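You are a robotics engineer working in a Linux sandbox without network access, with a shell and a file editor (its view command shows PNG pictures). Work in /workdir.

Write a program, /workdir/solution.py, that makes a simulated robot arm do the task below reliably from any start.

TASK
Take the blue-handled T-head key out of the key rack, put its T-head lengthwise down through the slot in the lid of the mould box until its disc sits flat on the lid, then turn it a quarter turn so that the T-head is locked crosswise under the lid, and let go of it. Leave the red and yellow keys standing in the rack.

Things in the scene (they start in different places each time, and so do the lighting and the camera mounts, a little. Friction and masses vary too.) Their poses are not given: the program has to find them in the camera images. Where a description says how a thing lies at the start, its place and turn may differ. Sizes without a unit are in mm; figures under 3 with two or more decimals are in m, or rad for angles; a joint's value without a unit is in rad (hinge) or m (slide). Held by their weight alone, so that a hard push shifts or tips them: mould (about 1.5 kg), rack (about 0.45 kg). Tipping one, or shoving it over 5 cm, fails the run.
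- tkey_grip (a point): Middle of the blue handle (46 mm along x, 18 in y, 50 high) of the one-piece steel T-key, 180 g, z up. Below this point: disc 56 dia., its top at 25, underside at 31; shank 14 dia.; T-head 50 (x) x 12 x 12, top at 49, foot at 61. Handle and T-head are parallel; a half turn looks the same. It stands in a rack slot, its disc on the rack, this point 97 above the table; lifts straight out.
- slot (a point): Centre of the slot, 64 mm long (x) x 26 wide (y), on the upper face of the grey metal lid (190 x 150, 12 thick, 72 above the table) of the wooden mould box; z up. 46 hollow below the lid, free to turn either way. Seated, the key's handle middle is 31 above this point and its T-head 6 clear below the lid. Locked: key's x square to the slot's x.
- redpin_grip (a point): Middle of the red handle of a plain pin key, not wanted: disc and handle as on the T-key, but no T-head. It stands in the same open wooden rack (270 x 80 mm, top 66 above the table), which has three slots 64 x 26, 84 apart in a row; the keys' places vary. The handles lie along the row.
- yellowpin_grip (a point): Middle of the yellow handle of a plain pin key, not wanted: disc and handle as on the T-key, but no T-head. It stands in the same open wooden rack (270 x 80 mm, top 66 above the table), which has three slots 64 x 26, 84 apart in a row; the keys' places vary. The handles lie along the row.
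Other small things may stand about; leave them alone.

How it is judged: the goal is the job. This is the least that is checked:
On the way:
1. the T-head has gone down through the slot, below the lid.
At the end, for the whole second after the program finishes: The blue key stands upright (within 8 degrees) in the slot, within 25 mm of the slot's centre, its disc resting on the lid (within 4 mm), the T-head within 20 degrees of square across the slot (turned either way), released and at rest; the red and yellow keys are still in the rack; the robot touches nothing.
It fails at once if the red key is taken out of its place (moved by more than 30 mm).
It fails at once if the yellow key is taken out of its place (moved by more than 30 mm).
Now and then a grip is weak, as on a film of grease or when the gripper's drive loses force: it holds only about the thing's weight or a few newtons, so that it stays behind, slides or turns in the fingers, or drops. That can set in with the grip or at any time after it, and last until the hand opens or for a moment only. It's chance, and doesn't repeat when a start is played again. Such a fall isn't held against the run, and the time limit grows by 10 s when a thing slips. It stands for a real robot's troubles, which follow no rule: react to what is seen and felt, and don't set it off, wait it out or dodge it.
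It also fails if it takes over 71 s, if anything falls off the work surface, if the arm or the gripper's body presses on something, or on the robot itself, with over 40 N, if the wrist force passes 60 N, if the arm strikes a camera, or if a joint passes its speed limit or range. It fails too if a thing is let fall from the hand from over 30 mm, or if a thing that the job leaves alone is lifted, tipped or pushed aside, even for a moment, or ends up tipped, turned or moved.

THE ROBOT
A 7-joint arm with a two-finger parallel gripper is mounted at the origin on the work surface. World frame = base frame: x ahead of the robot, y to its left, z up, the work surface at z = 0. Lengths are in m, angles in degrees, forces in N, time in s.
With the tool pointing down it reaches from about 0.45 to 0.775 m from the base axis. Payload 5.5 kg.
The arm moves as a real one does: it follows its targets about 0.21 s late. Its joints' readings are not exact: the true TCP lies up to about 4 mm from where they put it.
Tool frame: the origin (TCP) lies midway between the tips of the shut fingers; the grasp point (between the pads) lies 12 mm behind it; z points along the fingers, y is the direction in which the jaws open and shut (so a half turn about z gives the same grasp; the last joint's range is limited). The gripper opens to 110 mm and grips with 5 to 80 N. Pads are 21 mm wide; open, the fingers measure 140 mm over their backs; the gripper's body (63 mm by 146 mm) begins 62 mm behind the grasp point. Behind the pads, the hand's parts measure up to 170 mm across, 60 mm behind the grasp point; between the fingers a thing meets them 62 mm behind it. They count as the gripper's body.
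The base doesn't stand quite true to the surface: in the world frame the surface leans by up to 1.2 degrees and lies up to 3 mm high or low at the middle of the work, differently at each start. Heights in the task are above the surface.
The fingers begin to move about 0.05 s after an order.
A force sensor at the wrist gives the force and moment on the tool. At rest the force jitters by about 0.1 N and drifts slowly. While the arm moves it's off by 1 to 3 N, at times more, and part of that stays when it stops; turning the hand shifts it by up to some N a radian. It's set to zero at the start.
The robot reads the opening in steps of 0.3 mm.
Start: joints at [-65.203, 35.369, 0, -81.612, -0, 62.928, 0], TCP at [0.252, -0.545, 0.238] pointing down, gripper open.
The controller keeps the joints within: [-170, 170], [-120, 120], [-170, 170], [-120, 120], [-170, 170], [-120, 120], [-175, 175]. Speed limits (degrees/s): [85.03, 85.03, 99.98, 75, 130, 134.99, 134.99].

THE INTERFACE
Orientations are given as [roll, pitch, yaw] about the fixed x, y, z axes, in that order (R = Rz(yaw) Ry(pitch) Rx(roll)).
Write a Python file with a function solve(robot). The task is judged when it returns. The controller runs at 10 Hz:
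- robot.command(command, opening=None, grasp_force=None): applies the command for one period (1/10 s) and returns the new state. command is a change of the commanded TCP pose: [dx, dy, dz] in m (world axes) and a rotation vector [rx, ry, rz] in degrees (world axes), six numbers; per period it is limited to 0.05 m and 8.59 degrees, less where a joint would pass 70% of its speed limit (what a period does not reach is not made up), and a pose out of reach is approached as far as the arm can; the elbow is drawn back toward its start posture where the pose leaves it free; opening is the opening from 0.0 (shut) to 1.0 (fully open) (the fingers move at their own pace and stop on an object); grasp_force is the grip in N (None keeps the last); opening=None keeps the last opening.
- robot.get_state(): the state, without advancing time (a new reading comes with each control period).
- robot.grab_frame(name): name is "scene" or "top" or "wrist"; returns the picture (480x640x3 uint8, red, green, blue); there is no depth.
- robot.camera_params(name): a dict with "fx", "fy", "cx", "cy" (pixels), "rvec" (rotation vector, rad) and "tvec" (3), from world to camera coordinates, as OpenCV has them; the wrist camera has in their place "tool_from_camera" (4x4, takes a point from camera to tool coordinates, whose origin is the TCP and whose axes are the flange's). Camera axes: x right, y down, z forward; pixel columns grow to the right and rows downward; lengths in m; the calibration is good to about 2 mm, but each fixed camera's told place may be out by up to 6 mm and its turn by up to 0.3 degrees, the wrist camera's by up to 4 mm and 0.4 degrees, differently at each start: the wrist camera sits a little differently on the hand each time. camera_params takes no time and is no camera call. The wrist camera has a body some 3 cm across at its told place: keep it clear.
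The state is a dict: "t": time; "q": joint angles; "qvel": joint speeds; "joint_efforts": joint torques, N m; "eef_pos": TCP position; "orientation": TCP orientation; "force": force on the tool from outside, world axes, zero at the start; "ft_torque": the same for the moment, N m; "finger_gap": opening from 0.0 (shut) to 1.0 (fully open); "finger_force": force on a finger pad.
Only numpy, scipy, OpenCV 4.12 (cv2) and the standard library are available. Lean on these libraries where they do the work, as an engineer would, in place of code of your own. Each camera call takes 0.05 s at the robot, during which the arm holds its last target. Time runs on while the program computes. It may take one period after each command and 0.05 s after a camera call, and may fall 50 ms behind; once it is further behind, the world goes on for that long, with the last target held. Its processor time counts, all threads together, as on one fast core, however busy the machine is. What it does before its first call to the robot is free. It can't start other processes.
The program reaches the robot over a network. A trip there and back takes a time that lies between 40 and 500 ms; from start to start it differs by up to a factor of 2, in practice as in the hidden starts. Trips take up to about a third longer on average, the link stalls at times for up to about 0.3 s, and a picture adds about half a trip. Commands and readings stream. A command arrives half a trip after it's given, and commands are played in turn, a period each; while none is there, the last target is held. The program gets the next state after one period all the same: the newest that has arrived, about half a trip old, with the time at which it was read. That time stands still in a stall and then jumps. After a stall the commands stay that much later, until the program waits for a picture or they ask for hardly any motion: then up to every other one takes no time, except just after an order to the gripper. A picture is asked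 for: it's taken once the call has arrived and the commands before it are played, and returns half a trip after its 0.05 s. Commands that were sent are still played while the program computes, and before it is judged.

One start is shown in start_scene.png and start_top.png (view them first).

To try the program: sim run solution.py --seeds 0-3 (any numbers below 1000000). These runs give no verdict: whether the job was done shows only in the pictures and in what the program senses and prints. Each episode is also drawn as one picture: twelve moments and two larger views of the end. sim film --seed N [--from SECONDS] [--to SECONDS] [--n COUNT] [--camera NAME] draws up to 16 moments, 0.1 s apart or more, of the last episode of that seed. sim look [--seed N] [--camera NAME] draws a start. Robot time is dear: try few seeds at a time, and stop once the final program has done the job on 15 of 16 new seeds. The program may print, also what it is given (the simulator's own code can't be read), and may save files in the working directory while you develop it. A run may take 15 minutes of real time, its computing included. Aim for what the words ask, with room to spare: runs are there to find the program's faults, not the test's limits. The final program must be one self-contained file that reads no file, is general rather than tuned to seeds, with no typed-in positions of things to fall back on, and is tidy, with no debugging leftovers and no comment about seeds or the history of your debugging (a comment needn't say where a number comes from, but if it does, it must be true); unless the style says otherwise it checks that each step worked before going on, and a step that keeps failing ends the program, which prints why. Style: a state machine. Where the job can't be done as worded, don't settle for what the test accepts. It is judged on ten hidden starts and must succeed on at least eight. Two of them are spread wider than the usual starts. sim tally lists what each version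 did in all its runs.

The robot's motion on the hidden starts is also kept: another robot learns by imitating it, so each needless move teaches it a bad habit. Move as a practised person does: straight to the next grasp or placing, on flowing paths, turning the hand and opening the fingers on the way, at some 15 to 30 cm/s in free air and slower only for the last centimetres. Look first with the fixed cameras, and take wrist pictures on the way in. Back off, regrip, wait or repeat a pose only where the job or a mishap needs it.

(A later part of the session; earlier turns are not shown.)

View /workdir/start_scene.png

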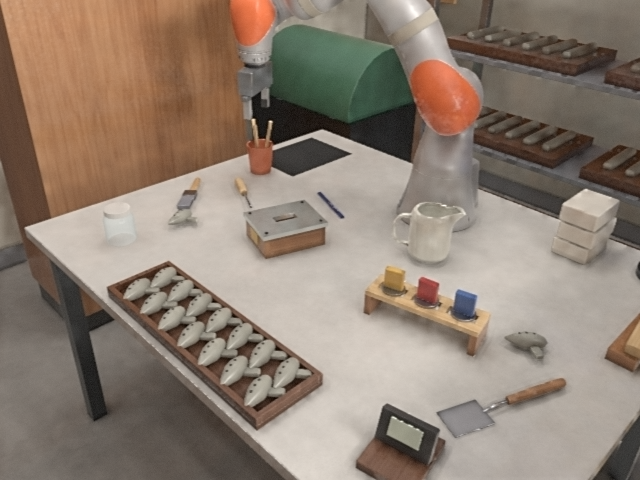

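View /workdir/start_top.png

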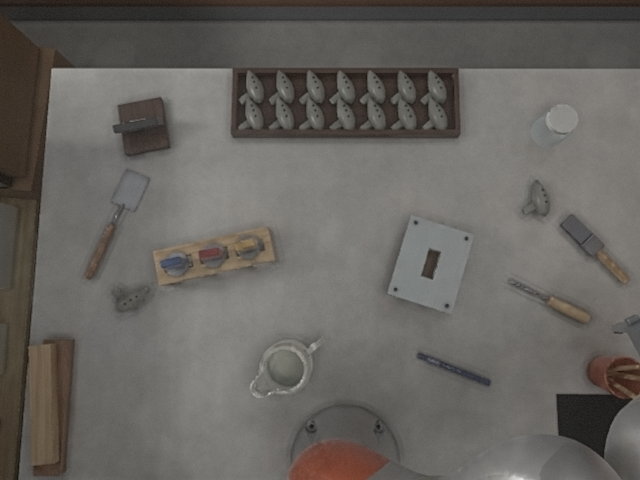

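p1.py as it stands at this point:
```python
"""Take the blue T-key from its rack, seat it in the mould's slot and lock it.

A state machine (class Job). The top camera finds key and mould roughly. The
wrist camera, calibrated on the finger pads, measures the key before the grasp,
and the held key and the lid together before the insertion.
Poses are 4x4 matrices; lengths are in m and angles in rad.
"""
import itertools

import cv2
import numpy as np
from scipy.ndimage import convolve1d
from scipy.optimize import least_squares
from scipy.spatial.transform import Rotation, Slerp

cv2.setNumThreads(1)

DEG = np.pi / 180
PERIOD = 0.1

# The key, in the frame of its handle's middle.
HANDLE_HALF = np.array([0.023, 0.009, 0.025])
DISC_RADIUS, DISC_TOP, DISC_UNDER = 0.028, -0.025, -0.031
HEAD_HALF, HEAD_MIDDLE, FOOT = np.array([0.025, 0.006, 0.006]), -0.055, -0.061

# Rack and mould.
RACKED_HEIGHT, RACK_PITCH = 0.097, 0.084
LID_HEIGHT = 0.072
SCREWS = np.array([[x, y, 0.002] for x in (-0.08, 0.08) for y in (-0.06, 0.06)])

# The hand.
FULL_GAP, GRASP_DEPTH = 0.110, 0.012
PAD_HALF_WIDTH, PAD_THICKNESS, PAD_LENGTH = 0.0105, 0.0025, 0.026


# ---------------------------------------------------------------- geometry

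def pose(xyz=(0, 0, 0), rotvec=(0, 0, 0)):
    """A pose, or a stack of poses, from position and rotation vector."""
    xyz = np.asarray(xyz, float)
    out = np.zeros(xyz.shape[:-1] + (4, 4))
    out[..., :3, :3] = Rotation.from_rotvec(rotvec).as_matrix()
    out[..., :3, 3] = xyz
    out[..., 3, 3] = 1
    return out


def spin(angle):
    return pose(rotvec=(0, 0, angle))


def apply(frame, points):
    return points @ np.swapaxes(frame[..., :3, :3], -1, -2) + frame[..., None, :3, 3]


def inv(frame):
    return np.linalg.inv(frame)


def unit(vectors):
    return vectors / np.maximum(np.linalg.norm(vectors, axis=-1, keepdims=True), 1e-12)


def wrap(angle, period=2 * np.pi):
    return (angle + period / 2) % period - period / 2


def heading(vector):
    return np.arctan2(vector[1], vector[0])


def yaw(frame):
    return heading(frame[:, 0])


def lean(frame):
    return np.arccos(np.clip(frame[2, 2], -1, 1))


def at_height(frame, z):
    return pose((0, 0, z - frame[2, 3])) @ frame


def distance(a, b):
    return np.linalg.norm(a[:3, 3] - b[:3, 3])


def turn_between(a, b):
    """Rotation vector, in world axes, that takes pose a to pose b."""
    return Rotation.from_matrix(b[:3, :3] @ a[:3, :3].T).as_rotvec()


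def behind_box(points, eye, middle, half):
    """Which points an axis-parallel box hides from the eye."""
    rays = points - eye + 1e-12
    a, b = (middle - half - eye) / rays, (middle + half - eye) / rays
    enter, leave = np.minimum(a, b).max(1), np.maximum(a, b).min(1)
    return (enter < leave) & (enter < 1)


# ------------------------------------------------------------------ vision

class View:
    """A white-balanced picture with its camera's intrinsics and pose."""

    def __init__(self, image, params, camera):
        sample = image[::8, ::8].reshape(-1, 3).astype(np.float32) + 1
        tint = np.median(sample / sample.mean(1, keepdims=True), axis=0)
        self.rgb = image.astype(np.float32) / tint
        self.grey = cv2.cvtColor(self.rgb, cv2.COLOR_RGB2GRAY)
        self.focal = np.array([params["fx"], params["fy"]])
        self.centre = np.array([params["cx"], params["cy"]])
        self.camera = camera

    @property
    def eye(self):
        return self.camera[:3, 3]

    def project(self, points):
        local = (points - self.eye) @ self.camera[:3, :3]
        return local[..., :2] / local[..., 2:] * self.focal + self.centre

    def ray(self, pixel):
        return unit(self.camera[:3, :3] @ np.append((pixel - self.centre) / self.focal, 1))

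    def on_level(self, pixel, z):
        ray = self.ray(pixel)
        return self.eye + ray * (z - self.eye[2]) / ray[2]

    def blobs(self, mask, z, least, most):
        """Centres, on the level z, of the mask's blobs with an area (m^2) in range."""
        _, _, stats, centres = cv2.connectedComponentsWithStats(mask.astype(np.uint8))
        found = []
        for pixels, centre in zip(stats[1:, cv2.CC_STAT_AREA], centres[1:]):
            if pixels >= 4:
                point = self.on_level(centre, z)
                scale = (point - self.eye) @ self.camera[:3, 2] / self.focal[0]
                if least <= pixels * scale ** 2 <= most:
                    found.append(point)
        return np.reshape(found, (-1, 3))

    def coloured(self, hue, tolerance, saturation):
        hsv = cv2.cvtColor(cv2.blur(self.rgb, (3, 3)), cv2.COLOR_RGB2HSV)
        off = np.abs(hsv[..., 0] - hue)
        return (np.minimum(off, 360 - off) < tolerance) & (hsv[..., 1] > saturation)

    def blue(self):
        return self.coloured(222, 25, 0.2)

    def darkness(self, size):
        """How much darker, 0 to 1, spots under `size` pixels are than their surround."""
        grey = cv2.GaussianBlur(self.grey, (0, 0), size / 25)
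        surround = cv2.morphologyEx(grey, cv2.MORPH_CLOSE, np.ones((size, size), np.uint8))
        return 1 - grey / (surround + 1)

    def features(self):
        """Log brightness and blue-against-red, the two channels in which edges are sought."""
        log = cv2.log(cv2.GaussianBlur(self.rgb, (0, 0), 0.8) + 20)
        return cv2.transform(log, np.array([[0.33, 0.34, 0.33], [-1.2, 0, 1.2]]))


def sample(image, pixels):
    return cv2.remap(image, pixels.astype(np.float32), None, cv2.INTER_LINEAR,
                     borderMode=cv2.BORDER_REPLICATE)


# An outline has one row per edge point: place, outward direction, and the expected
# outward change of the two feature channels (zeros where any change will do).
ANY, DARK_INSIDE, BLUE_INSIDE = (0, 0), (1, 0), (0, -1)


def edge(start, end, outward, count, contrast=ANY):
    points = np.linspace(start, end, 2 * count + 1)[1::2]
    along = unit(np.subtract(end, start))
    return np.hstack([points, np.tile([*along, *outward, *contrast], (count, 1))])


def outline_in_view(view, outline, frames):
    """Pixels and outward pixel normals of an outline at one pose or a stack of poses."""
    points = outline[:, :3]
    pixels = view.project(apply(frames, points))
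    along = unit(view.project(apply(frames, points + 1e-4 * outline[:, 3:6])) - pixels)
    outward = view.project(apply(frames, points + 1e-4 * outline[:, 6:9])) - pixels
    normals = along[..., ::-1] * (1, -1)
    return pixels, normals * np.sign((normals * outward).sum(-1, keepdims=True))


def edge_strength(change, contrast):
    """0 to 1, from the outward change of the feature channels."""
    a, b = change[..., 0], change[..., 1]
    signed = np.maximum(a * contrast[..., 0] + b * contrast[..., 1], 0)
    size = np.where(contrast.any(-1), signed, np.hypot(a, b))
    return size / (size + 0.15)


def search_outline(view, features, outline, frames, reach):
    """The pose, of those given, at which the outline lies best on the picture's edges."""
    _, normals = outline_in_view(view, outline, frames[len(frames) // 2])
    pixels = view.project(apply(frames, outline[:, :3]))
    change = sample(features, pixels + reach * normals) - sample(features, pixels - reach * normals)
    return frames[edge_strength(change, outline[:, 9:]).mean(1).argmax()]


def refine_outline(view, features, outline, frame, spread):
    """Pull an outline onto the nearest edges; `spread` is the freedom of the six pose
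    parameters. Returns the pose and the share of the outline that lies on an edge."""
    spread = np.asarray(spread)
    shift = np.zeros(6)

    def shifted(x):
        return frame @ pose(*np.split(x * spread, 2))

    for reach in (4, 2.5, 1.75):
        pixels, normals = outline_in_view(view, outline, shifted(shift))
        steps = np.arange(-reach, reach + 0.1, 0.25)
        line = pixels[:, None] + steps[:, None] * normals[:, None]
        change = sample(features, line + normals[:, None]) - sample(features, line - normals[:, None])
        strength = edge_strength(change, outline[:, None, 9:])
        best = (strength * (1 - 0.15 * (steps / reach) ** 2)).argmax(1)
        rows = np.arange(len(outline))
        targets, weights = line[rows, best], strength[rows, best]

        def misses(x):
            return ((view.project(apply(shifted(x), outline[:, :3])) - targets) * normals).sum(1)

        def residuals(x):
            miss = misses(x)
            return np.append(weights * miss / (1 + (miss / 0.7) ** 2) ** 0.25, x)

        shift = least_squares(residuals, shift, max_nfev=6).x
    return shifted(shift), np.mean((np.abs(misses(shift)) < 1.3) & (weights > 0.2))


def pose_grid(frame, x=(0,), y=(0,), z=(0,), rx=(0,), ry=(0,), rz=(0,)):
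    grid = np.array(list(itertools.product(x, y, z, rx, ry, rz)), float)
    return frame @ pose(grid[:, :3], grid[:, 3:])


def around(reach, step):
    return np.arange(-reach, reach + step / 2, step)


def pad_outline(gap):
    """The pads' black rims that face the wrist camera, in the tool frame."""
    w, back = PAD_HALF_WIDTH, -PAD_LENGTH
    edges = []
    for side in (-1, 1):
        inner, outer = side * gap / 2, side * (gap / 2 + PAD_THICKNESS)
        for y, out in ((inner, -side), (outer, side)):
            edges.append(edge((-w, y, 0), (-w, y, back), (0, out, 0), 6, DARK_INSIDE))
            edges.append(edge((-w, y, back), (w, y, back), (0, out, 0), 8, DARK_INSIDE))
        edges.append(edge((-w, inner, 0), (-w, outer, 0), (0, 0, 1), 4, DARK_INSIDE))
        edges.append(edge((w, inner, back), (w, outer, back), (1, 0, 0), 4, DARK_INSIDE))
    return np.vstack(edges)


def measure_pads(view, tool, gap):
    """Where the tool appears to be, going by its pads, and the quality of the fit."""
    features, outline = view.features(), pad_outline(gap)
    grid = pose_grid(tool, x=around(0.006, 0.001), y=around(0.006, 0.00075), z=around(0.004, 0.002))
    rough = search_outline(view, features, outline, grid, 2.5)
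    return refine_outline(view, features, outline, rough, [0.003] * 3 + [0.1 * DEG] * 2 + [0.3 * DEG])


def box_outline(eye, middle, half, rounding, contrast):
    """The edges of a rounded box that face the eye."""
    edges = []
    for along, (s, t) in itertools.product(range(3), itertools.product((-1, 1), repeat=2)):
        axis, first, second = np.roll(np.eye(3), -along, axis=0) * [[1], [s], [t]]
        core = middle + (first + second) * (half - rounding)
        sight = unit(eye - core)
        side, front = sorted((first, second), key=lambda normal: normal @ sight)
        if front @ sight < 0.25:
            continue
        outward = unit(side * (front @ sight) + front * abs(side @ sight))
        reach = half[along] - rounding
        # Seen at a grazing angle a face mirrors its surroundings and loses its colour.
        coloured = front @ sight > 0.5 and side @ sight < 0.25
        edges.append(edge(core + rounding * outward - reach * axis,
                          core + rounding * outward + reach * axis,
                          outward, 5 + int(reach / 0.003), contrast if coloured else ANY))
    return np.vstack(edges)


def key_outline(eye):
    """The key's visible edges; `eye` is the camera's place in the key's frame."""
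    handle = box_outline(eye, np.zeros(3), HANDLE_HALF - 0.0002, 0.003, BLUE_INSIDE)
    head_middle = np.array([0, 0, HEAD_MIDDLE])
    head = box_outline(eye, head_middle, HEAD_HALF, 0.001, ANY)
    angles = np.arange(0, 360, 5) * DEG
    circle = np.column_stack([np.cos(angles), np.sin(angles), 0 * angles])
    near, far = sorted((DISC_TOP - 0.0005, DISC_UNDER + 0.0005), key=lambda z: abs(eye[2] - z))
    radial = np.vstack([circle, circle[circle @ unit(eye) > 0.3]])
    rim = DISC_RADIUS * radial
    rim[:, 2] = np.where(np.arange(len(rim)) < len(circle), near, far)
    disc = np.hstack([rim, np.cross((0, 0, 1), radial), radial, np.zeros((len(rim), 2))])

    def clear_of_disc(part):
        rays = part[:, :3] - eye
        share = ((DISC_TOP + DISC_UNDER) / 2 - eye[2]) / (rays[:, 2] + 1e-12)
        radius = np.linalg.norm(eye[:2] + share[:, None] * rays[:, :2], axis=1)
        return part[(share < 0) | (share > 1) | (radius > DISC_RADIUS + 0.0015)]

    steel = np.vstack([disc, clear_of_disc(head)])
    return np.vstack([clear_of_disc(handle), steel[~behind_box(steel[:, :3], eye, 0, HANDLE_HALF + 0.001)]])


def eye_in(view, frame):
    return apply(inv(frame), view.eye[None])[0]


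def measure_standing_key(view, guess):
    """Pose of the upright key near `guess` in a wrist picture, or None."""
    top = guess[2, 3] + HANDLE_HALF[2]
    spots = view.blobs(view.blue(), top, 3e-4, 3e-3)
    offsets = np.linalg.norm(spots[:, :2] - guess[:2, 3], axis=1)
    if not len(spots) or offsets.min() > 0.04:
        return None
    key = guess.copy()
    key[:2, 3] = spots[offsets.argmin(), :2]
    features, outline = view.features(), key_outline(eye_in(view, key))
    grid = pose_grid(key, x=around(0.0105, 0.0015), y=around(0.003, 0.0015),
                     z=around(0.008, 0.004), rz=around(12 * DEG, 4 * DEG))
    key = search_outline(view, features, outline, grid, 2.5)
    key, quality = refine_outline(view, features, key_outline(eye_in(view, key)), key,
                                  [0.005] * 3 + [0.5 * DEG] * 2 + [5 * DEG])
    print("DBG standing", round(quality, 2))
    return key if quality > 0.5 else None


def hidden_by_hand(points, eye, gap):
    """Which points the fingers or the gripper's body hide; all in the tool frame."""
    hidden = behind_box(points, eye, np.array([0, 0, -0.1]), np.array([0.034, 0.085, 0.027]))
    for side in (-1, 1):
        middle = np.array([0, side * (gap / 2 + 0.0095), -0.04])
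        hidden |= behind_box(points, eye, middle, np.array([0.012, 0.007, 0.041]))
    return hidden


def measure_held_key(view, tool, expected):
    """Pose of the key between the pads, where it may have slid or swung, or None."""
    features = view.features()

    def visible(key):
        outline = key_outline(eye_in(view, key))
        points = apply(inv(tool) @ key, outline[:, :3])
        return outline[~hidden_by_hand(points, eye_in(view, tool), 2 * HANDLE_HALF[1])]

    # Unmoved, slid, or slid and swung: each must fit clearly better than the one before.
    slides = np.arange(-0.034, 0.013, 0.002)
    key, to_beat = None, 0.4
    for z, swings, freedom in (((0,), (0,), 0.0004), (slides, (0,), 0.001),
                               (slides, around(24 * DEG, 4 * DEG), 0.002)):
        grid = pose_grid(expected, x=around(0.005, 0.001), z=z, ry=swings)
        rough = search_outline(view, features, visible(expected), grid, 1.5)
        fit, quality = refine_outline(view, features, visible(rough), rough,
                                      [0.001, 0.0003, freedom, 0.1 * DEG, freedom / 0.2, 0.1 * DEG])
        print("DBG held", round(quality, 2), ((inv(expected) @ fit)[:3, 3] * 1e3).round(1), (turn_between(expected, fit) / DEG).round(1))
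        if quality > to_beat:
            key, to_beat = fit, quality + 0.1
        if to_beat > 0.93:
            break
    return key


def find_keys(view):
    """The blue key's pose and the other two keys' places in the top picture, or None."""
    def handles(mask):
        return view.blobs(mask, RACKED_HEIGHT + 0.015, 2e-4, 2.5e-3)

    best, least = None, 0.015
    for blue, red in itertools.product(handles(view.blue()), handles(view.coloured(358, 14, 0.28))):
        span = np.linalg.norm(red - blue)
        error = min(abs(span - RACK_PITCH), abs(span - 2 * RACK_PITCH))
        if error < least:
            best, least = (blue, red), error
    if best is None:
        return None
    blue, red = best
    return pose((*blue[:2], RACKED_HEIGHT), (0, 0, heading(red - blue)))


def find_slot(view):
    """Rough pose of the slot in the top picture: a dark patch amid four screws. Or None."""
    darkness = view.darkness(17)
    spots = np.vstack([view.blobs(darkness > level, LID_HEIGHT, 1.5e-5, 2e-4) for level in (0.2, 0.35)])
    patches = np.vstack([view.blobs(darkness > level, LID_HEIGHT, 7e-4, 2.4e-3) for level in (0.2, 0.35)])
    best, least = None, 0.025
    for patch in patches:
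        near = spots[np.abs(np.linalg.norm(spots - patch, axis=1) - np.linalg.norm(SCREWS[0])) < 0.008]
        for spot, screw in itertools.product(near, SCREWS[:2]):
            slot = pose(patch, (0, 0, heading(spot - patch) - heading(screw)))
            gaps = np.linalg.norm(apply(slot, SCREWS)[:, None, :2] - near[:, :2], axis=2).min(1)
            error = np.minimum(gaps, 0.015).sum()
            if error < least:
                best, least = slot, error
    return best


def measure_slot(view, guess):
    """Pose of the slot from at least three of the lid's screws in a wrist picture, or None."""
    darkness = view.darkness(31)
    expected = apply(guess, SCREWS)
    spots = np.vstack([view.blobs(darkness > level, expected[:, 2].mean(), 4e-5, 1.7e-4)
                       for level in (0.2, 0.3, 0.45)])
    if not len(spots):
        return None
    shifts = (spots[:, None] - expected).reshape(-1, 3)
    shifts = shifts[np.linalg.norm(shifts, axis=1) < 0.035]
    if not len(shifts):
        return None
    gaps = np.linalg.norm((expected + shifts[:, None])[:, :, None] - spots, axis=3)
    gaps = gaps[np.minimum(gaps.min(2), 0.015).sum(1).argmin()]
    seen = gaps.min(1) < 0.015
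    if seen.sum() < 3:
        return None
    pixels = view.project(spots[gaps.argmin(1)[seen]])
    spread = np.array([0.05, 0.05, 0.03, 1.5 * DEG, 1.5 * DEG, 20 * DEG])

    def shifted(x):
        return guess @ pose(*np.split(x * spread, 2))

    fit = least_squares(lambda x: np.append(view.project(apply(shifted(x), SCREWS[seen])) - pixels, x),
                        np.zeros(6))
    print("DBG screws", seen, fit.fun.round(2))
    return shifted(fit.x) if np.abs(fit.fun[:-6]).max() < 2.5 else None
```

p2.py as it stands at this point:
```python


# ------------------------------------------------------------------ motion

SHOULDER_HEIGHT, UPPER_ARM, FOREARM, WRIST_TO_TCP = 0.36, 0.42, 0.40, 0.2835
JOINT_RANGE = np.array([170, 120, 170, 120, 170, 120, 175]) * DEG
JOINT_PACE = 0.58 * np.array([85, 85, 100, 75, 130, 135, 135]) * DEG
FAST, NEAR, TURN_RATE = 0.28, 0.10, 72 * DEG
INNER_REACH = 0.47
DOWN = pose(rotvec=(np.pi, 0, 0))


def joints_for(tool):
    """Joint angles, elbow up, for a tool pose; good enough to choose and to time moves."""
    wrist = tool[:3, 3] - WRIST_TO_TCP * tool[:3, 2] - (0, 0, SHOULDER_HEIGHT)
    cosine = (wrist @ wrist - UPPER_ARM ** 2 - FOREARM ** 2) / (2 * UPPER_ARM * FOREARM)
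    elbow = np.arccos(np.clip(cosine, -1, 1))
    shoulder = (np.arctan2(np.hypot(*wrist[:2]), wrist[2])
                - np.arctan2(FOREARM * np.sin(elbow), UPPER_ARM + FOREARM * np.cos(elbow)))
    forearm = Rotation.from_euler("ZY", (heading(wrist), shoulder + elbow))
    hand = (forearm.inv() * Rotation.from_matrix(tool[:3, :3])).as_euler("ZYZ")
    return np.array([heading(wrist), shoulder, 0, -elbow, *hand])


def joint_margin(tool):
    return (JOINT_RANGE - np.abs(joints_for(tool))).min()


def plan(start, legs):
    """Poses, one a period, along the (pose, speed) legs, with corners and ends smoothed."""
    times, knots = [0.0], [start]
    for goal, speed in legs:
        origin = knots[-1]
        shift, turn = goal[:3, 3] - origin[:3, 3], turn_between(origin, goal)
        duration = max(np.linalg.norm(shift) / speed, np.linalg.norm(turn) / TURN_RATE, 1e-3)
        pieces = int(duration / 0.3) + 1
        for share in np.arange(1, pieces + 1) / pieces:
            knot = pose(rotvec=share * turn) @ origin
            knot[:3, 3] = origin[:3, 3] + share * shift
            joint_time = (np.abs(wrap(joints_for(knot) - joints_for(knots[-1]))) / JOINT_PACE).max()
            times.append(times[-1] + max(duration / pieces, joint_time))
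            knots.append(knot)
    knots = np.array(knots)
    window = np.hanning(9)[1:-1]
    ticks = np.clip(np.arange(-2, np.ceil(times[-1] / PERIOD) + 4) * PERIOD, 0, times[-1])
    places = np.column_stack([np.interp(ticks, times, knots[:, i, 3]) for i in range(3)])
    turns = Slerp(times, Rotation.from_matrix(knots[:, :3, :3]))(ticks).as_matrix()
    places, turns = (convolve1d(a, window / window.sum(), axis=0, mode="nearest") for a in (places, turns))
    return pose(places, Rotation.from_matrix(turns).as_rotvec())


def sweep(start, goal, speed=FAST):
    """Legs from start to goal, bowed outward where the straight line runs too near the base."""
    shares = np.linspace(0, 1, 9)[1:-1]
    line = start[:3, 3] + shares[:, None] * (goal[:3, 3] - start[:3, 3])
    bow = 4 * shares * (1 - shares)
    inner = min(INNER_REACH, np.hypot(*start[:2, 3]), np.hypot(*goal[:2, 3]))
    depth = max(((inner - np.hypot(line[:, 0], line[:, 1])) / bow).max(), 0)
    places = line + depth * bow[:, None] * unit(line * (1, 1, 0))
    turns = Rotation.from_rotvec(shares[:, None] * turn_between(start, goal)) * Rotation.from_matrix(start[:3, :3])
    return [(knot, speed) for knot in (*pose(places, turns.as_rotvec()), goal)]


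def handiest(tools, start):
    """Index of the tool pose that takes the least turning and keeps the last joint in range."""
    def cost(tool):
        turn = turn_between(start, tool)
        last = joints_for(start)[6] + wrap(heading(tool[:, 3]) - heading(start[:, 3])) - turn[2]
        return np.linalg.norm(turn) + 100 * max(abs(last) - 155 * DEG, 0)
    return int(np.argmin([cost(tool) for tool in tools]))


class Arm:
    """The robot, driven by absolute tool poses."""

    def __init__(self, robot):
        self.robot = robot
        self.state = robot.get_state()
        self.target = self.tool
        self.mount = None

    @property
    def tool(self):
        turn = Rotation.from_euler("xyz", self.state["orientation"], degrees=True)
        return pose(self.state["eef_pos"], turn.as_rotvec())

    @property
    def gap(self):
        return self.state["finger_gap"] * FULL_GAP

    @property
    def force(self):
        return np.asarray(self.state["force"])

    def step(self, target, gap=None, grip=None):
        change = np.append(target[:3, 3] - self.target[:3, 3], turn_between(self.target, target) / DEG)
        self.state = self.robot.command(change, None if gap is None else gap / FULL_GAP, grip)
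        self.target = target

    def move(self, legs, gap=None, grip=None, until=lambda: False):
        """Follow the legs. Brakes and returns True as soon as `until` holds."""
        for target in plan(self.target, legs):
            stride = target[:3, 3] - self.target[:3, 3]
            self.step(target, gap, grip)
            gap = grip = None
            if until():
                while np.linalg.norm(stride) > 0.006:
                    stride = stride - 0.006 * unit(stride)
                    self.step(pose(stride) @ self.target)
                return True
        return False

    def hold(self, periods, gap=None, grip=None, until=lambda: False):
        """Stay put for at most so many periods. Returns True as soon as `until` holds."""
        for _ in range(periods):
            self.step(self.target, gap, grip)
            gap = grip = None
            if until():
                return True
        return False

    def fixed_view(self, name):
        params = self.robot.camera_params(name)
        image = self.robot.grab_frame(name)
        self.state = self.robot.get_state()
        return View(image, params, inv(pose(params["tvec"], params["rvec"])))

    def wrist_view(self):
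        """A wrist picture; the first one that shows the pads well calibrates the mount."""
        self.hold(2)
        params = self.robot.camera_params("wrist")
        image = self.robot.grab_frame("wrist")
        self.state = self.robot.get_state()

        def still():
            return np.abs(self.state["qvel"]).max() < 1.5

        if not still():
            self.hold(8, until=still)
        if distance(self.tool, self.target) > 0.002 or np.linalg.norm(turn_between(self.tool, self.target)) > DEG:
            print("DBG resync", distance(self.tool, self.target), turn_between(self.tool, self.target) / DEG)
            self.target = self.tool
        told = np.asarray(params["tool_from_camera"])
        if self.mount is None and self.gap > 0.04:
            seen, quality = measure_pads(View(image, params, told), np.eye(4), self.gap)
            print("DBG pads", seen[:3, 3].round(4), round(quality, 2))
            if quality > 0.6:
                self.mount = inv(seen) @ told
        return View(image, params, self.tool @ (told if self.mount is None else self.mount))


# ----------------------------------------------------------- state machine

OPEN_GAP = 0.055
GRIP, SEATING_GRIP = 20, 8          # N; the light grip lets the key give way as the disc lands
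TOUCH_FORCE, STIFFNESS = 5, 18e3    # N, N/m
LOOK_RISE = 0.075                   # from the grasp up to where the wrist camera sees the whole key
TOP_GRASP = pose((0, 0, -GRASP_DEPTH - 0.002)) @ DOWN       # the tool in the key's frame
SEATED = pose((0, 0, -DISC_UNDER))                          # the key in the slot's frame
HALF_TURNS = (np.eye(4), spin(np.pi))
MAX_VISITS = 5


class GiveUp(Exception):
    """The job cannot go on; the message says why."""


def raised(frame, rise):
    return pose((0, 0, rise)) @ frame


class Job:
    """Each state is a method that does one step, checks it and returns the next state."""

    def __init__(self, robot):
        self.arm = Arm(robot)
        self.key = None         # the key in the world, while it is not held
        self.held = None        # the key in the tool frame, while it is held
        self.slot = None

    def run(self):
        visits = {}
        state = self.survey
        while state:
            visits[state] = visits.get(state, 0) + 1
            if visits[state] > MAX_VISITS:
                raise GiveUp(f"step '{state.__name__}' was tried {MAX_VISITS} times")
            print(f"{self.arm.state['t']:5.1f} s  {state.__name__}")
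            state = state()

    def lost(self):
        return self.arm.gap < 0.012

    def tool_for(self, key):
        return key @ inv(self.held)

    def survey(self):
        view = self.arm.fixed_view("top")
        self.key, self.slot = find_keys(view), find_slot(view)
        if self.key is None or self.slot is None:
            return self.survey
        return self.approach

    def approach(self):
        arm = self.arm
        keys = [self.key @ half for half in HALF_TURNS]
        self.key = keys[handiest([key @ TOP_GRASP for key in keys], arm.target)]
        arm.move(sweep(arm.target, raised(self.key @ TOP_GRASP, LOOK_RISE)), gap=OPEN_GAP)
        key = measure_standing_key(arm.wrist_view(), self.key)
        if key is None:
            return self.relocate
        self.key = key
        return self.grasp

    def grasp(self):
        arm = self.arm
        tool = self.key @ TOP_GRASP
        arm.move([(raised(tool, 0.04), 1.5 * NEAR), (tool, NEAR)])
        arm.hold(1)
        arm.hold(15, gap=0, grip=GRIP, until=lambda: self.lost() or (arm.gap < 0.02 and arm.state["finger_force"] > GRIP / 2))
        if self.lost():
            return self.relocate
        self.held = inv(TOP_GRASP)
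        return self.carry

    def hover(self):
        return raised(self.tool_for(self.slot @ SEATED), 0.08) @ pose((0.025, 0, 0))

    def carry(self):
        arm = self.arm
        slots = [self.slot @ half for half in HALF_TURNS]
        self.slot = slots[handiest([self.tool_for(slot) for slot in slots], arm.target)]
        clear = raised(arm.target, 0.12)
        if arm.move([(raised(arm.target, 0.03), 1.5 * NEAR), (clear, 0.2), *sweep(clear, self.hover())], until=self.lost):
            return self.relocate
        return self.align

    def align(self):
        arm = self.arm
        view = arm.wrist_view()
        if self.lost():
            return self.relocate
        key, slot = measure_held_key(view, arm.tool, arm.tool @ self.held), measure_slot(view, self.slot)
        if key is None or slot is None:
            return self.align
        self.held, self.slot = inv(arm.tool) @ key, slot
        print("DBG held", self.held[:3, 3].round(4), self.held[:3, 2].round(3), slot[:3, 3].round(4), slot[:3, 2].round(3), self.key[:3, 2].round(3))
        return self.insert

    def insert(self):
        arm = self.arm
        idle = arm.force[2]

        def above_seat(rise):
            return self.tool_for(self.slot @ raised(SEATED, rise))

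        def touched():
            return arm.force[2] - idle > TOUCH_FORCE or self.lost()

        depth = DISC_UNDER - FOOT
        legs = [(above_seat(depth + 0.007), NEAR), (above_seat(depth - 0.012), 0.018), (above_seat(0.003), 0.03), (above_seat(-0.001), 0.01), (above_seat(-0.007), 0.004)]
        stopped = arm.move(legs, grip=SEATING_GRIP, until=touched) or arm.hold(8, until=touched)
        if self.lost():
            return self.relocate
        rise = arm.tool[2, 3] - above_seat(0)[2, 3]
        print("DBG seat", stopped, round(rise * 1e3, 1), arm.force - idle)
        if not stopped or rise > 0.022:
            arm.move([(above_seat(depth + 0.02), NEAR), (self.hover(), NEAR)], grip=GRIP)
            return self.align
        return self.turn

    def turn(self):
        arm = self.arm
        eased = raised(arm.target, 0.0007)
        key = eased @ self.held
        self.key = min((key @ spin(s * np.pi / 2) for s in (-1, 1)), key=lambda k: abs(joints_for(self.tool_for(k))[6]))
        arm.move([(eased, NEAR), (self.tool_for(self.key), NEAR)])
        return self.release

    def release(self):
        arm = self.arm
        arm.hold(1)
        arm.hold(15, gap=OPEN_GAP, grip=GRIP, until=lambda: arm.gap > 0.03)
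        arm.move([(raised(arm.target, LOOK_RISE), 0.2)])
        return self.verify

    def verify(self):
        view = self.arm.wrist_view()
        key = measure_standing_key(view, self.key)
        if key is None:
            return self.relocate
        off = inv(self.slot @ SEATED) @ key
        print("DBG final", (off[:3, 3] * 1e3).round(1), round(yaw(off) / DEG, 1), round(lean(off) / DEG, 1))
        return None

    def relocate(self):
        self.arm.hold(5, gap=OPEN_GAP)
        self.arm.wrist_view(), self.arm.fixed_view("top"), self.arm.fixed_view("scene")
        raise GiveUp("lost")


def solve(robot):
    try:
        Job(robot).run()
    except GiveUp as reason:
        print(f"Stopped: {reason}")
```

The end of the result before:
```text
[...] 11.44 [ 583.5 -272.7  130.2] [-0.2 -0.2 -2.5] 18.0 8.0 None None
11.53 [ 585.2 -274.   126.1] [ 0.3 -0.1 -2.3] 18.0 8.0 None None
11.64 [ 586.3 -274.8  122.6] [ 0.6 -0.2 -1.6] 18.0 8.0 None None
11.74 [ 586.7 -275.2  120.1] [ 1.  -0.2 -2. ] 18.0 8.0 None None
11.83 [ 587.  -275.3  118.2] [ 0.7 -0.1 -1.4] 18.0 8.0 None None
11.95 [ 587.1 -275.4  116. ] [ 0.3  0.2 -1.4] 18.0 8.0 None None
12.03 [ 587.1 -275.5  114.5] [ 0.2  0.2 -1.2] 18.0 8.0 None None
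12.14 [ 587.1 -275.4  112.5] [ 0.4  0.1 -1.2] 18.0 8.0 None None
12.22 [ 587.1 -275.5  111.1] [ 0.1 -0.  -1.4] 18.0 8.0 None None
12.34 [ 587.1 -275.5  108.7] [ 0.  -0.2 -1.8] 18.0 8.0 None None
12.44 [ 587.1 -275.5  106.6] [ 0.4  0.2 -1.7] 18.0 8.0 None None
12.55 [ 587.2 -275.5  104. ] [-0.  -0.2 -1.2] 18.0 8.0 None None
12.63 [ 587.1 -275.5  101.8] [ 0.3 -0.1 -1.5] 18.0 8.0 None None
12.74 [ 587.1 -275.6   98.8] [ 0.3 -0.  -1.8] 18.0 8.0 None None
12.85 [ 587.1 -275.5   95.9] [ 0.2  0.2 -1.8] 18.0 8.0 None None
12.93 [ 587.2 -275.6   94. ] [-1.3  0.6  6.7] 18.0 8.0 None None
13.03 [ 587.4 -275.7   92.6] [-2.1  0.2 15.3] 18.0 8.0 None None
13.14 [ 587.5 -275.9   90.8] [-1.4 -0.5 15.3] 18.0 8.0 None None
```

```bash
cd /workdir; python3 - <<'E'
s=open('p1.py').read()
s=s.replace("RACKED_HEIGHT, RACK_PITCH = 0.097, 0.084\nLID_HEIGHT = 0.072\n","RACKED_HEIGHT, RACK_PITCH = 0.097, 0.084\nRACK_HALF = np.array([0.135, 0.04, 0.066])\nLID_HEIGHT = 0.072\nMOULD_HALF = np.array([0.095, 0.075, LID_HEIGHT])\n")
s=s.replace('''# An outline has one row per edge point: place, outward direction, and the expected
# outward change of the two feature channels (zeros where any change will do).''','''# An outline has one row per edge point: place, direction, outward direction, and the
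# expected outward change of the two feature channels (zeros where any change will do).''')
s=s.replace('''"""The pose, of those given, at which the outline lies best on the picture's edges."""''','''"""The pose, of those given, at which the outline lies best on edges, and its score."""''')
s=s.replace("    return frames[edge_strength(change, outline[:, 9:]).mean(1).argmax()]","    scores = edge_strength(change, outline[:, 9:]).mean(1)\n    return frames[scores.argmax()], scores.max()")
s=s.replace("rough = search_outline","rough, _ = search_outline").replace("key = search_outline","key, _ = search_outline")
a=s.index("def measure_held_key");b=s.index("def find_slot")
s=s[:a]+'''def measure_held_key(view, tool, held, gap):
    """The key's pose in the tool frame, where it may have slid or swung from `held`. Or None."""
    features = view.features()

    def visible(hand):
        outline = key_outline(eye_in(view, hand @ held))
        hidden = hidden_by_hand(apply(inv(tool) @ hand @ held, outline[:, :3]), eye_in(view, tool), gap)
        outline[:, :9] = (outline[:, :9].reshape(-1, 3) @ held[:3, :3].T).reshape(-1, 9)
        outline[:, :3] += held[:3, 3]
        return outline[~hidden]

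    # Unmoved, slid, or slid and swung: each must fit clearly better than the one before.
    slides = np.arange(-0.012, 0.035, 0.002)
    best, to_beat = None, 0.4
    for z, swings, freedom in (((0,), (0,), 0.0004), (slides, (0,), 0.001),
                               (slides, around(24 * DEG, 4 * DEG), 0.002)):
        grid = pose_grid(tool, x=around(0.004, 0.001), z=z, ry=swings)
        rough, _ = search_outline(view, features, visible(tool), grid, 1.5)
        fit, quality = refine_outline(view, features, visible(rough), rough,
                                      [0.001, 0.0003, freedom, 0.1 * DEG, freedom / 0.2, 0.1 * DEG])
        print("DBG held", round(quality, 2), ((inv(tool) @ fit)[:3, 3] * 1e3).round(1), (turn_between(tool, fit) / DEG).round(1))
        if quality > to_beat:
            best, to_beat = inv(tool) @ fit @ held, quality + 0.08
        if to_beat > 0.95:
            break
    return best


def resting_poses():
    """The ways a loose key can rest, each as a pose above the world's origin."""
    for angle in np.arange(0, 360, 10) * DEG:
        if angle < np.pi:
            for z in (-FOOT, LID_HEIGHT - DISC_UNDER, LID_HEIGHT - FOOT):
                yield pose((0, 0, z), (0, 0, angle))
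        # On its side it rests on the disc's rim and one of the handle's upper edges.
        for axis, half in (((1, 0, 0), HANDLE_HALF[1]), ((0, 1, 0), HANDLE_HALF[0])):
            slope = np.arctan2(DISC_RADIUS - half, HANDLE_HALF[2] - DISC_TOP)
            z = HANDLE_HALF[2] * np.sin(slope) + half * np.cos(slope)
            for level in (0, LID_HEIGHT):
                yield spin(angle) @ pose((0, 0, level + z), np.multiply(axis, np.pi / 2 + slope))


def blue_overlap(view, blue, key):
    """0 to 1: how well the handle's silhouette agrees with the blue pixels around it."""
    corners = np.array(list(itertools.product((-1, 1), repeat=3))) * HANDLE_HALF
    hull = cv2.convexHull(view.project(apply(key, corners)).round().astype(np.int32))
    x, y, w, h = cv2.boundingRect(hull)
    window = np.s_[max(y - 30, 0):max(y + h + 30, 0), max(x - 30, 0):max(x + w + 30, 0)]
    shape = cv2.fillConvexPoly(np.zeros(blue.shape, np.uint8), hull, 1)[window] > 0
    return (shape & blue[window]).sum() / max((shape | blue[window]).sum(), 1)


def measure_loose_key(view, spot):
    """Pose of a dropped key, upright or lying, whose handle is seen towards `spot`. Or None."""
    features, blue = view.features(), view.blue()
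    shifts = pose_grid(np.eye(4), x=around(0.012, 0.002), y=around(0.012, 0.002))
    rough = []
    for key in resting_poses():
        key[:3, 3] = view.on_level(view.project(spot), key[2, 3])
        key, score = search_outline(view, features, key_outline(eye_in(view, key)), shifts @ key, 2.5)
        rough.append((score * blue_overlap(view, blue, key), key))
    fits = []
    for _, key in sorted(rough, key=lambda entry: -entry[0])[:10]:
        for _ in range(2):
            key, quality = refine_outline(view, features, key_outline(eye_in(view, key)), key,
                                          [0.003] * 3 + [2 * DEG] * 3)
        fits.append((quality * blue_overlap(view, blue, key), key))
    score, key = max(fits, key=lambda entry: entry[0])
    print("DBG loose", [(round(s, 2), round(lean(k) / DEG), round(k[2, 3] * 1e3)) for s, k in fits])
    return key if score > 0.35 else None


def find_keys(view):
    """Poses of the blue key and of the rack in the top picture, or None."""
    def handles(mask):
        return view.blobs(mask, RACKED_HEIGHT + 0.015, 2e-4, 2.5e-3)

    best, least = None, 0.015
    for blue, red in itertools.product(handles(view.blue()), handles(view.coloured(358, 14, 0.28))):
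        span = np.linalg.norm(red - blue)
        error = min(abs(span - RACK_PITCH), abs(span - 2 * RACK_PITCH))
        if error < least:
            best, least = (blue, red), error
    if best is None:
        return None
    blue, red = best
    middle = (blue + red) / 2
    if np.linalg.norm(red - blue) < 1.5 * RACK_PITCH:
        # Neighbours: the middle key is the one with the yellow handle beyond it.
        beyond = view.project(np.array([[2 * blue - red, 2 * red - blue]]))
        middle = best[sample(cv2.blur(view.features()[..., 1], (15, 15)), beyond).argmin()]
    along = (0, 0, heading(red - blue))
    return pose((*blue[:2], RACKED_HEIGHT), along), pose((*middle[:2], 0), along)


'''+s[b:]
s=s.replace("4e-5, 1.7e-4","3e-5, 1.7e-4")
open('p1.py','w').write(s)

s=open('p2.py').read()
s=s.replace("JOINT_RANGE = np.array([170, 120, 170, 120, 170, 120, 175]) * DEG","JOINT_RANGE = np.array([165, 115, 165, 119, 160, 116, 162]) * DEG      # with a margin")
a=s.index("def joint_margin");b=s.index("def plan")
s=s[:a]+s[b:]
a=s.index("def handiest");b=s.index("class Arm")
s=s[:a]+'''def overreach(start, goal):
    """By how much the sweep to the goal would overrun a joint's range or stretch the elbow."""
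    joints = np.unwrap([joints_for(tool) for tool in (start, *(leg[0] for leg in sweep(start, goal)))], axis=0)
    return max((np.abs(joints) - JOINT_RANGE).max(), joints[:, 3].max() + 20 * DEG, 0)


def effort(start, goal):
    return np.linalg.norm(turn_between(start, goal)) + 100 * overreach(start, goal)


def hand_hits(tool, frame, half):
    """Whether the open hand, its camera or the wrist would touch a box."""
    parts = [((0, 0, -0.035), (0.011, 0.055, 0.035)), ((0, 0, -0.11), (0.033, 0.085, 0.038)),
             ((-0.076, 0.01, -0.139), (0.02, 0.02, 0.02)), ((0, 0, -0.25), (0.07, 0.07, 0.09))]
    lattice = np.array(list(itertools.product(np.linspace(-1, 1, 7), repeat=3)))
    points = np.vstack([middle + lattice * size for middle, size in parts])
    return (np.abs(apply(inv(frame) @ tool, points)) < np.add(half, 0.002)).all(1).any()


'''+s[b:]
s=s.replace("        self.mount = None\n","        self.mount = None\n        self.grip = self.wanted_grip = GRIP\n")
s=s.replace('''        self.state = self.robot.command(change, None if gap is None else gap / FULL_GAP, grip)
''','''        self.wanted_grip = grip or self.wanted_grip
        self.grip = max(self.wanted_grip, 0.88 * self.grip)     # the grip is eased gradually
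        self.state = self.robot.command(change, None if gap is None else gap / FULL_GAP, self.grip)
''').replace("self.hold(2)\n        params","self.hold(4)\n        params")
s=s.replace("INNER_REACH = 0.47\n","INNER_REACH = 0.47\nGRIP, SEATING_GRIP = 20, 9          # N; the light grip lets the key give way as the disc lands\n")
s=s[:s.index("OPEN_GAP = 0.055")]+'''OPEN_GAP, WIDE_GAP = 0.055, 0.076
TOUCH_FORCE = 5
LOOK_RISE = 0.075                   # from the grasp up to where the wrist camera sees the whole key
CARRY_HEIGHT = 0.22                 # of the handle's middle; the T-head clears the other keys
TOP_GRASP = pose((0, 0, -GRASP_DEPTH - 0.002)) @ DOWN       # the tool in the key's frame
SEATED = pose((0, 0, -DISC_UNDER))                          # the key in the slot's frame
INSERT_DEPTH = DISC_UNDER - FOOT
HALF_TURNS = (np.eye(4), spin(np.pi))
MAX_VISITS = 5


class GiveUp(Exception):
    """The job cannot go on; the message says why."""


class Job:
    """Each state is a method that does one step, checks it and returns the next state.

    Usual course: survey, approach, grasp, carry, align, insert, turn, release, verify.
    After a mishap: search, then grasp for an upright key or pick_up for a fallen one.
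    """

    def __init__(self, robot):
        self.arm = Arm(robot)
        self.key = None         # the key in the world, where it was last seen or let go
        self.held = None        # the key in the tool frame
        self.slot = None
        self.rack = None
        self.other_blue = None  # places of blue things that are not the key

    def run(self):
        visits = collections.Counter()
        state = self.survey
        while state:
            visits[state] += 1
            if visits[state] > MAX_VISITS:
                raise GiveUp(f"still not done after {MAX_VISITS} tries of '{state.__name__}'")
            print(f"{self.arm.state['t']:5.1f} s  {state.__name__}")
            state = state()

    # Helpers

    def empty(self):
        return self.arm.gap < 0.012

    def tool_for(self, key):
        return key @ inv(self.held)

    def seated(self, key):
        off = inv(self.slot @ SEATED) @ key
        return np.hypot(*off[:2, 3]) < 0.02 and abs(off[2, 3]) < 0.01 and lean(off) < 6 * DEG

    def locked(self, key):
        return self.seated(key) and abs(wrap(yaw(key) - yaw(self.slot), np.pi)) > 82 * DEG

    def blocked(self, tool):
        handles = (RACK_PITCH + HANDLE_HALF[0], 0.02, RACKED_HEIGHT + HANDLE_HALF[2])
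        return (hand_hits(tool, at_height(self.slot, 0), MOULD_HALF + (0.01, 0.01, -0.006))
                or hand_hits(tool, self.rack, RACK_HALF + (0.01, 0.01, 0))
                or hand_hits(tool, self.rack, np.add(handles, 0.01)))

    @staticmethod
    def hover(slot, held):
        """Above the slot and a little off it, so that the held key hides no screw."""
        return raised(slot @ SEATED @ inv(held), 0.08) @ pose((0.025, 0, 0))

    def key_spot(self, view):
        """Where a picture shows the blue handle, or None."""
        spots = [spot for spot in view.blobs(view.blue(), 0.01, 4e-4, 2e-2)
                 if 0.3 < np.hypot(*spot[:2]) < 0.9
                 and np.linalg.norm(self.other_blue - spot, axis=1).min(initial=1) > 0.025]
        return min(spots, key=lambda spot: np.linalg.norm(spot - self.key[:3, 3]), default=None)

    def lost(self, why):
        print(f"         {why}")
        self.key = pose(self.arm.tool[:3, 3])
        return self.search

    # States

    def survey(self):
        view = self.arm.fixed_view("top")
        keys, self.slot = find_keys(view), find_slot(view)
        if keys is None or self.slot is None:
            print(f"         the top camera shows no {'keys' if keys is None else 'mould'}")
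            return self.survey
        self.key, self.rack = keys
        pixels = np.argwhere(view.coloured(222, 25, 0.15))[::4, ::-1]
        pixels = pixels[np.linalg.norm(pixels - view.project(self.key[:3, 3]), axis=1) > 25]
        self.other_blue = np.reshape([view.on_level(pixel, 0.01) for pixel in pixels], (-1, 3))
        return self.approach

    def approach(self):
        """Move over the upright key, opening the fingers, and measure it."""
        arm = self.arm

        def above(key):
            return raised(key @ TOP_GRASP, LOOK_RISE)

        self.key = min((self.key @ half for half in HALF_TURNS), key=lambda key: effort(arm.target, above(key)))
        arm.move(sweep(arm.target, above(self.key)), gap=OPEN_GAP)
        key = measure_standing_key(arm.wrist_view(), self.key)
        if key is None:
            return self.lost("no upright key under the hand")
        self.key = key
        return None if self.locked(key) else self.grasp

    def close_on_key(self, tool, width):
        """Move in along the fingers and shut them. True if they hold something `width` thick."""
        arm = self.arm
        idle = arm.force
        before = tool @ pose((0, 0, -0.04))
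        if arm.move([(before, 1.5 * NEAR), (tool, NEAR)], until=lambda: np.linalg.norm(arm.force - idle) > 15):
            arm.move([(before, NEAR)])
            return False
        arm.hold(1)
        arm.hold(15, gap=0, grip=GRIP, until=lambda: self.empty() or (
            arm.gap < width + 0.002 and arm.state["finger_force"] > GRIP / 2))
        self.held = inv(tool) @ self.key
        return abs(arm.gap - width) < 0.003 and arm.state["finger_force"] > GRIP / 4

    def grasp(self):
        if not self.close_on_key(self.key @ TOP_GRASP, 2 * HANDLE_HALF[1]):
            print("         no firm grip on the handle")
            return self.release
        return self.turn if self.seated(self.key) else self.carry

    def carry(self):
        """Lift the key straight up and take it over the mould, turning it to the slot."""
        arm = self.arm
        clear = raised(arm.target, CARRY_HEIGHT - self.key[2, 3])
        self.slot = min((self.slot @ half for half in HALF_TURNS),
                        key=lambda slot: effort(clear, self.hover(slot, self.held))
                        + 100 * self.blocked(self.tool_for(slot @ SEATED)))
        legs = [(raised(arm.target, 0.03), 1.5 * NEAR), (clear, 2 * NEAR),
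                *sweep(clear, self.hover(self.slot, self.held))]
        if arm.move(legs, until=self.empty):
            return self.lost("the key slipped out of the fingers")
        return self.align

    def align(self):
        """Measure the slot and the key in the fingers in one picture."""
        arm = self.arm
        view = arm.wrist_view()
        if self.empty():
            return self.lost("the key slipped out of the fingers")
        held, slot = measure_held_key(view, arm.tool, self.held, arm.gap), measure_slot(view, self.slot)
        if held is None or slot is None:
            print(f"         the {'key' if held is None else 'lid'} is not seen clearly")
            arm.move([(arm.target @ pose((0.015, 0, -0.02)), NEAR)])
            return self.align
        self.held, self.slot = held, slot
        return self.insert

    def insert(self):
        """Lower the T-head through the slot until the disc is felt to land."""
        arm = self.arm
        idle = arm.force[2]

        def above_seat(rise):
            return self.tool_for(self.slot @ raised(SEATED, rise))

        def landed():
            return arm.force[2] - idle > TOUCH_FORCE or self.empty()

        legs = [(above_seat(rise), speed) for rise, speed in (
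            (INSERT_DEPTH + 0.007, 1.2 * NEAR), (INSERT_DEPTH - 0.012, 0.018), (0.003, 0.03),
            (-0.002, 0.01), (-0.009, 0.005))]
        felt = arm.move(legs, grip=SEATING_GRIP, until=landed) or arm.hold(8, until=landed)
        if self.empty():
            return self.lost("the key slipped out of the fingers")
        print("DBG seat", felt, round((arm.tool[2, 3] - above_seat(0)[2, 3]) * 1e3, 1), arm.force[2] - idle)
        if arm.tool[2, 3] > above_seat(INSERT_DEPTH - 0.008)[2, 3]:
            print("         the key was stopped too high")
            arm.move([(above_seat(INSERT_DEPTH + 0.03), NEAR), (self.hover(self.slot, self.held), NEAR)])
            return self.align
        self.key = self.slot @ SEATED
        if not felt:
            print("         the grip is too weak to feel the lid")
            return self.release
        # A key that was picked up aslant is let go here and taken again from above.
        return self.turn if lean(self.held @ DOWN) < 15 * DEG else self.release

    def turn(self):
        """Ease the pressure on the lid and turn the key about its shank, square to the slot."""
        arm = self.arm
        eased = raised(arm.target, 0.0008)
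        key = eased @ self.held
        angles = [wrap(yaw(self.slot) + side * np.pi / 2 - yaw(key)) for side in (-1, 1)]

        def cost(angle):
            tool = self.tool_for(key @ spin(angle))
            return effort(eased, tool) + 0.2 * abs(joints_for(tool)[6])

        angle = min(angles, key=cost)
        self.key = self.key @ spin(angle)
        if arm.move([(eased, NEAR), (self.tool_for(key @ spin(angle)), NEAR)],
                    until=lambda: np.linalg.norm(arm.force[:2]) > 20):
            print("         the key binds")
        return self.release

    def release(self):
        """Open the fingers and draw the hand back along them."""
        arm = self.arm
        gap = OPEN_GAP if arm.gap < 0.03 else WIDE_GAP
        arm.hold(1)
        if not arm.hold(15, gap=gap, until=lambda: arm.gap > gap - 0.025):
            print("         the fingers did not open")
            return self.release
        arm.move([(arm.target @ pose((0, 0, -LOOK_RISE)), 2 * NEAR)])
        if lean(arm.target @ DOWN) > 15 * DEG:
            arm.move([(at_height(arm.target, CARRY_HEIGHT - 0.03), 2 * NEAR)])
            return self.approach
        return self.verify

    def verify(self):
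        """Look at the released key; finish if it is seated and square, else take it again."""
        key = measure_standing_key(self.arm.wrist_view(), self.key)
        if key is None:
            return self.lost("the key does not stand as expected")
        self.key = key
        off = inv(self.slot @ SEATED) @ key  # DBG
        print("DBG final", (off[:3, 3] * 1e3).round(1), round(yaw(off) / DEG, 1), round(lean(off) / DEG, 1))
        return None if self.locked(key) else self.grasp

    def search(self):
        """Look down on where the key was lost; ask the fixed cameras if it is not there."""
        arm = self.arm
        start = at_height(arm.target, max(arm.target[2, 3], 0.18))
        look = pose((*self.key[:2, 3], 0.2), (0, 0, heading(arm.target[:, 1]) + np.pi / 2)) @ DOWN
        look = min((look @ half for half in HALF_TURNS), key=lambda tool: effort(start, tool))
        arm.move([(start, 2 * NEAR), *sweep(start, look)], gap=WIDE_GAP)
        view = arm.wrist_view()
        spot = self.key_spot(view)
        key = None if spot is None else measure_loose_key(view, spot)
        if key is None:
            for name in ("top", "scene"):
                if spot is None:
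                    view = arm.fixed_view(name)
                    spot = self.key_spot(view)
            if spot is None:
                raise GiveUp("no camera sees the blue key")
            self.key = pose(view.on_level(view.project(spot), 0.04))
            return self.search
        self.key = key
        return self.approach if lean(key) < 30 * DEG else self.pick_up

    def pick_up(self):
        """Take a lying key aslant, such that the hand can also hold it upright over the slot."""
        arm = self.arm
        across = np.abs(self.key[2, :2]).argmin()       # the handle's axis that lies level
        jaws = unit(self.key[:3, across] * (1, 1, 0))
        jaws *= np.sign(np.cross(jaws, (0, 0, 1)) @ self.key[:3, 2])
        place = self.key[:3, 3] + (0, 0, 0.005) - 0.003 * self.key[:3, 2]
        for half, slant in itertools.product(HALF_TURNS, np.array([60, 66, 72, 78]) * DEG):
            tool = (pose(place, jaws * (lean(self.key) - slant)) @ spin(heading(jaws) + np.pi / 2)
                    @ DOWN @ half @ pose((0, 0, GRASP_DEPTH)))
            held = inv(tool) @ self.key
            before = tool @ pose((0, 0, -0.05))
            above = at_height(before, 0.18)
            clear = raised(tool, CARRY_HEIGHT - self.key[2, 3])
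            if (self.blocked(tool) or self.blocked(before)
                    or overreach(arm.target, above) or overreach(before, tool)):
                continue
            if all(overreach(clear, self.hover(slot, held)) or self.blocked(slot @ SEATED @ inv(held))
                   for slot in (self.slot @ half for half in HALF_TURNS)):
                continue
            print("DBG pick", slant / DEG, half[0, 0], (joints_for(tool) / DEG).round(), tool[:3, 3])
            arm.move([*sweep(arm.target, above), (before, 2 * NEAR)])
            if self.close_on_key(tool, 2 * HANDLE_HALF[across]):
                return self.carry
            arm.hold(3, gap=WIDE_GAP)
            return self.lost("no firm grip on the fallen key")
        raise GiveUp("the key has fallen where the hand cannot take it and stand it up")


def solve(robot):
    try:
        Job(robot).run()
        print("Done: the key is seated and locked.")
    except GiveUp as reason:
        print(f"Stopped: {reason}.")
'''
open('p2.py','w').write(s)
s=open('p1.py').read()
s=s.replace('''def at_height(frame, z):
    return pose((0, 0, z - frame[2, 3])) @ frame''','''def raised(frame, rise):
    return pose((0, 0, rise)) @ frame


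def at_height(frame, z):
    return raised(frame, z - frame[2, 3])''').replace("import itertools","import collections\nimport itertools")
open('p1.py','w').write(s)
E
cat > hook.py <<'E'

def HOOK(s,c,o,g):
    if o==0 and not hasattr(s,'n'): s.n=0; s.ph=0
    if hasattr(s,'n'):
        if s.n or c[2]>1e-4: s.n+=1
        N=DROP.get(s.h,DROP.get(0))
        if s.n==N: o=.19
        if s.n==N+DUR.get(s.h,3): o=0.
    return c,o,g
E
(cat p1.py p2.py rec.py hook.py; echo "DROP={45957:1,14269:17,43724:30,31266:48,35846:19};DUR={45957:9}") > dev.py; sim run dev.py --seeds 10-14 | grep -vE "DBG (pads|screws)"
```

```text
seed 10: ran (27.43 s, 1.05 s of it while the program computed)
  peaks (forces smoothed over 0.04 s; joint_speed as a share of its limit): {'wrist_N': 16.56, 'joint_speed': 0.55}
  printed:
    REC 45957
      0.0 s  survey
      0.3 s  approach
    DBG standing 0.92
      4.4 s  grasp
      6.5 s  carry
             the key slipped out of the fingers
      8.2 s  search
    DBG loose [(np.float64(0.67), 2, 101), (np.float64(0.69), 2, 100), (np.float64(0.45), 2, 66), (np.float64(0.49), 2, 101), (np.float64(0.66), 2, 101), (np.float64(0.45), 2, 63), (np.float64(0.39), 92, 100), (np.float64(0.32), 95, 28), (np.float64(0.4), 97, 98), (np.float64(0.41), 99, 22)]
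     10.0 s  approach
    DBG standing 0.97
     12.8 s  grasp
     14.9 s  carry
     17.5 s  align
    DBG held 0.93 [-0.7  0.1  0. ] [0. 0. 0.]
     -0.32 -0.  ]
     18.5 s  insert
    DBG seat True 0.4 11.529707963545214
     21.6 s  turn
     23.4 s  release
     25.1 s  verify
    DBG standing 0.88
    DBG final [0.2 0.1 0.7] 89.4 0.5
    Done: the key is seated and locked.
seed 11: ran (16.17 s, 0.87 s of it while the program computed)
  peaks (forces smoothed over 0.04 s; joint_speed as a share of its limit): {'wrist_N': 12.0, 'joint_speed': 0.53}
  printed:
    REC 14269
      0.0 s  survey
      0.3 s  approach
    DBG standing 0.97
      4.7 s  grasp
      6.6 s  carry
             the key slipped out of the fingers
      9.3 s  search
     11.6 s  search
    DBG loose [(np.float64(0.54), 97, 21), (np.float64(0.52), 97, 21), (np.float64(0.29), 96, 27), (np.float64(0.22), 100, 26), (np.float64(0.16), 2, 59), (np.float64(0.16), 1, 59), (np.float64(0.19), 2, 62), (np.float64(0.18), 96, 25), (np.float64(0.15), 97, 24), (np.float64(0.12), 0, 59)]
     13.9 s  pick_up
    Stopped: the key has fallen where the hand cannot take it and stand it up.
seed 12: ran (15.67 s, 1.2 s of it while the program computed)
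  peaks (forces smoothed over 0.04 s; joint_speed as a share of its limit): {'wrist_N': 5.71, 'joint_speed': 0.54}
  printed:
    REC 43724
      0.0 s  survey
      0.4 s  approach
    DBG standing 0.95
      4.7 s  grasp
      6.9 s  carry
      9.4 s  align
    DBG held 0.87 [-0.4  0.3  0. ] [-0. -0.  0.]
    DBG held 0.86 [0.1 0.1 1.8] [-0. -0.  0.]
    DBG held 0.84 [0.  0.1 1.6] [-0. -0.  0.]
      0.43 -0.01]
     10.3 s  insert
             the key slipped out of the fingers
     11.3 s  search
    DBG loose [(np.float64(0.4), 95, 98), (np.float64(0.43), 92, 24), (np.float64(0.62), 96, 97), (np.float64(0.38), 94, 27), (np.float64(0.33), 2, 105), (np.float64(0.33), 2, 105), (np.float64(0.29), 2, 62), (np.float64(0.28), 3, 61), (np.float64(0.26), 97, 97), (np.float64(0.26), 94, 25)]
     13.3 s  pick_up
    Stopped: the key has fallen where the hand cannot take it and stand it up.
seed 13: ran (19.77 s, 0.35 s of it while the program computed)
  peaks (forces smoothed over 0.04 s; joint_speed as a share of its limit): {'wrist_N': 16.81, 'joint_speed': 0.57}
  printed:
    REC 31266
      0.0 s  survey
      0.3 s  approach
    DBG standing 0.97
      5.5 s  grasp
      7.7 s  carry
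     10.6 s  align
    DBG held 0.78 [-0.1  0.  -0. ] [-0.  0.  0.]
    DBG held 0.8 [-0.1  0.  -0.1] [-0.1 -0.   0. ]
    DBG held 0.81 [-0.1  0.  -0.2] [-0.1 -0.1  0. ]
     -0.4  -0.03]
     11.5 s  insert
    DBG seat True 20.9 18.464089713492154
     13.7 s  turn
     15.6 s  release
     17.2 s  verify
    DBG standing 0.95
    DBG final [ 0.  -0.4  0.3] 90.0 0.2
    Done: the key is seated and locked.
seed 14: ran (14.02 s, 1.0 s of it while the program computed)
  peaks (forces smoothed over 0.04 s; joint_speed as a share of its limit): {'wrist_N': 6.99, 'joint_speed': 0.38}
  printed:
    REC 35846
      0.0 s  survey
      0.3 s  approach
    DBG standing 0.92
      5.0 s  grasp
      7.0 s  carry
             the key slipped out of the fingers
      9.9 s  search
    DBG loose [(np.float64(0.62), 111, 16), (np.float64(0.38), 95, 21), (np.float64(0.49), 108, 21), (np.float64(0.33), 3, 61), (np.float64(0.35), 94, 23), (np.float64(0.3), 3, 62), (np.float64(0.43), 112, 14), (np.float64(0.36), 99, 26), (np.float64(0.31), 108, 14), (np.float64(0.28), 0, 57)]
     11.8 s  pick_up
    Stopped: the key has fallen where the hand cannot take it and stand it up.
seed 10 drawn, picture: /workdir/pics/film_27_10.png
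seed 11 drawn, picture: /workdir/pics/film_27_11.png
seed 12 drawn, picture: /workdir/pics/film_27_12.png
seed 13 drawn, picture: /workdir/pics/film_27_13.png
seed 14 drawn, picture: /workdir/pics/film_27_14.png
5 run
```

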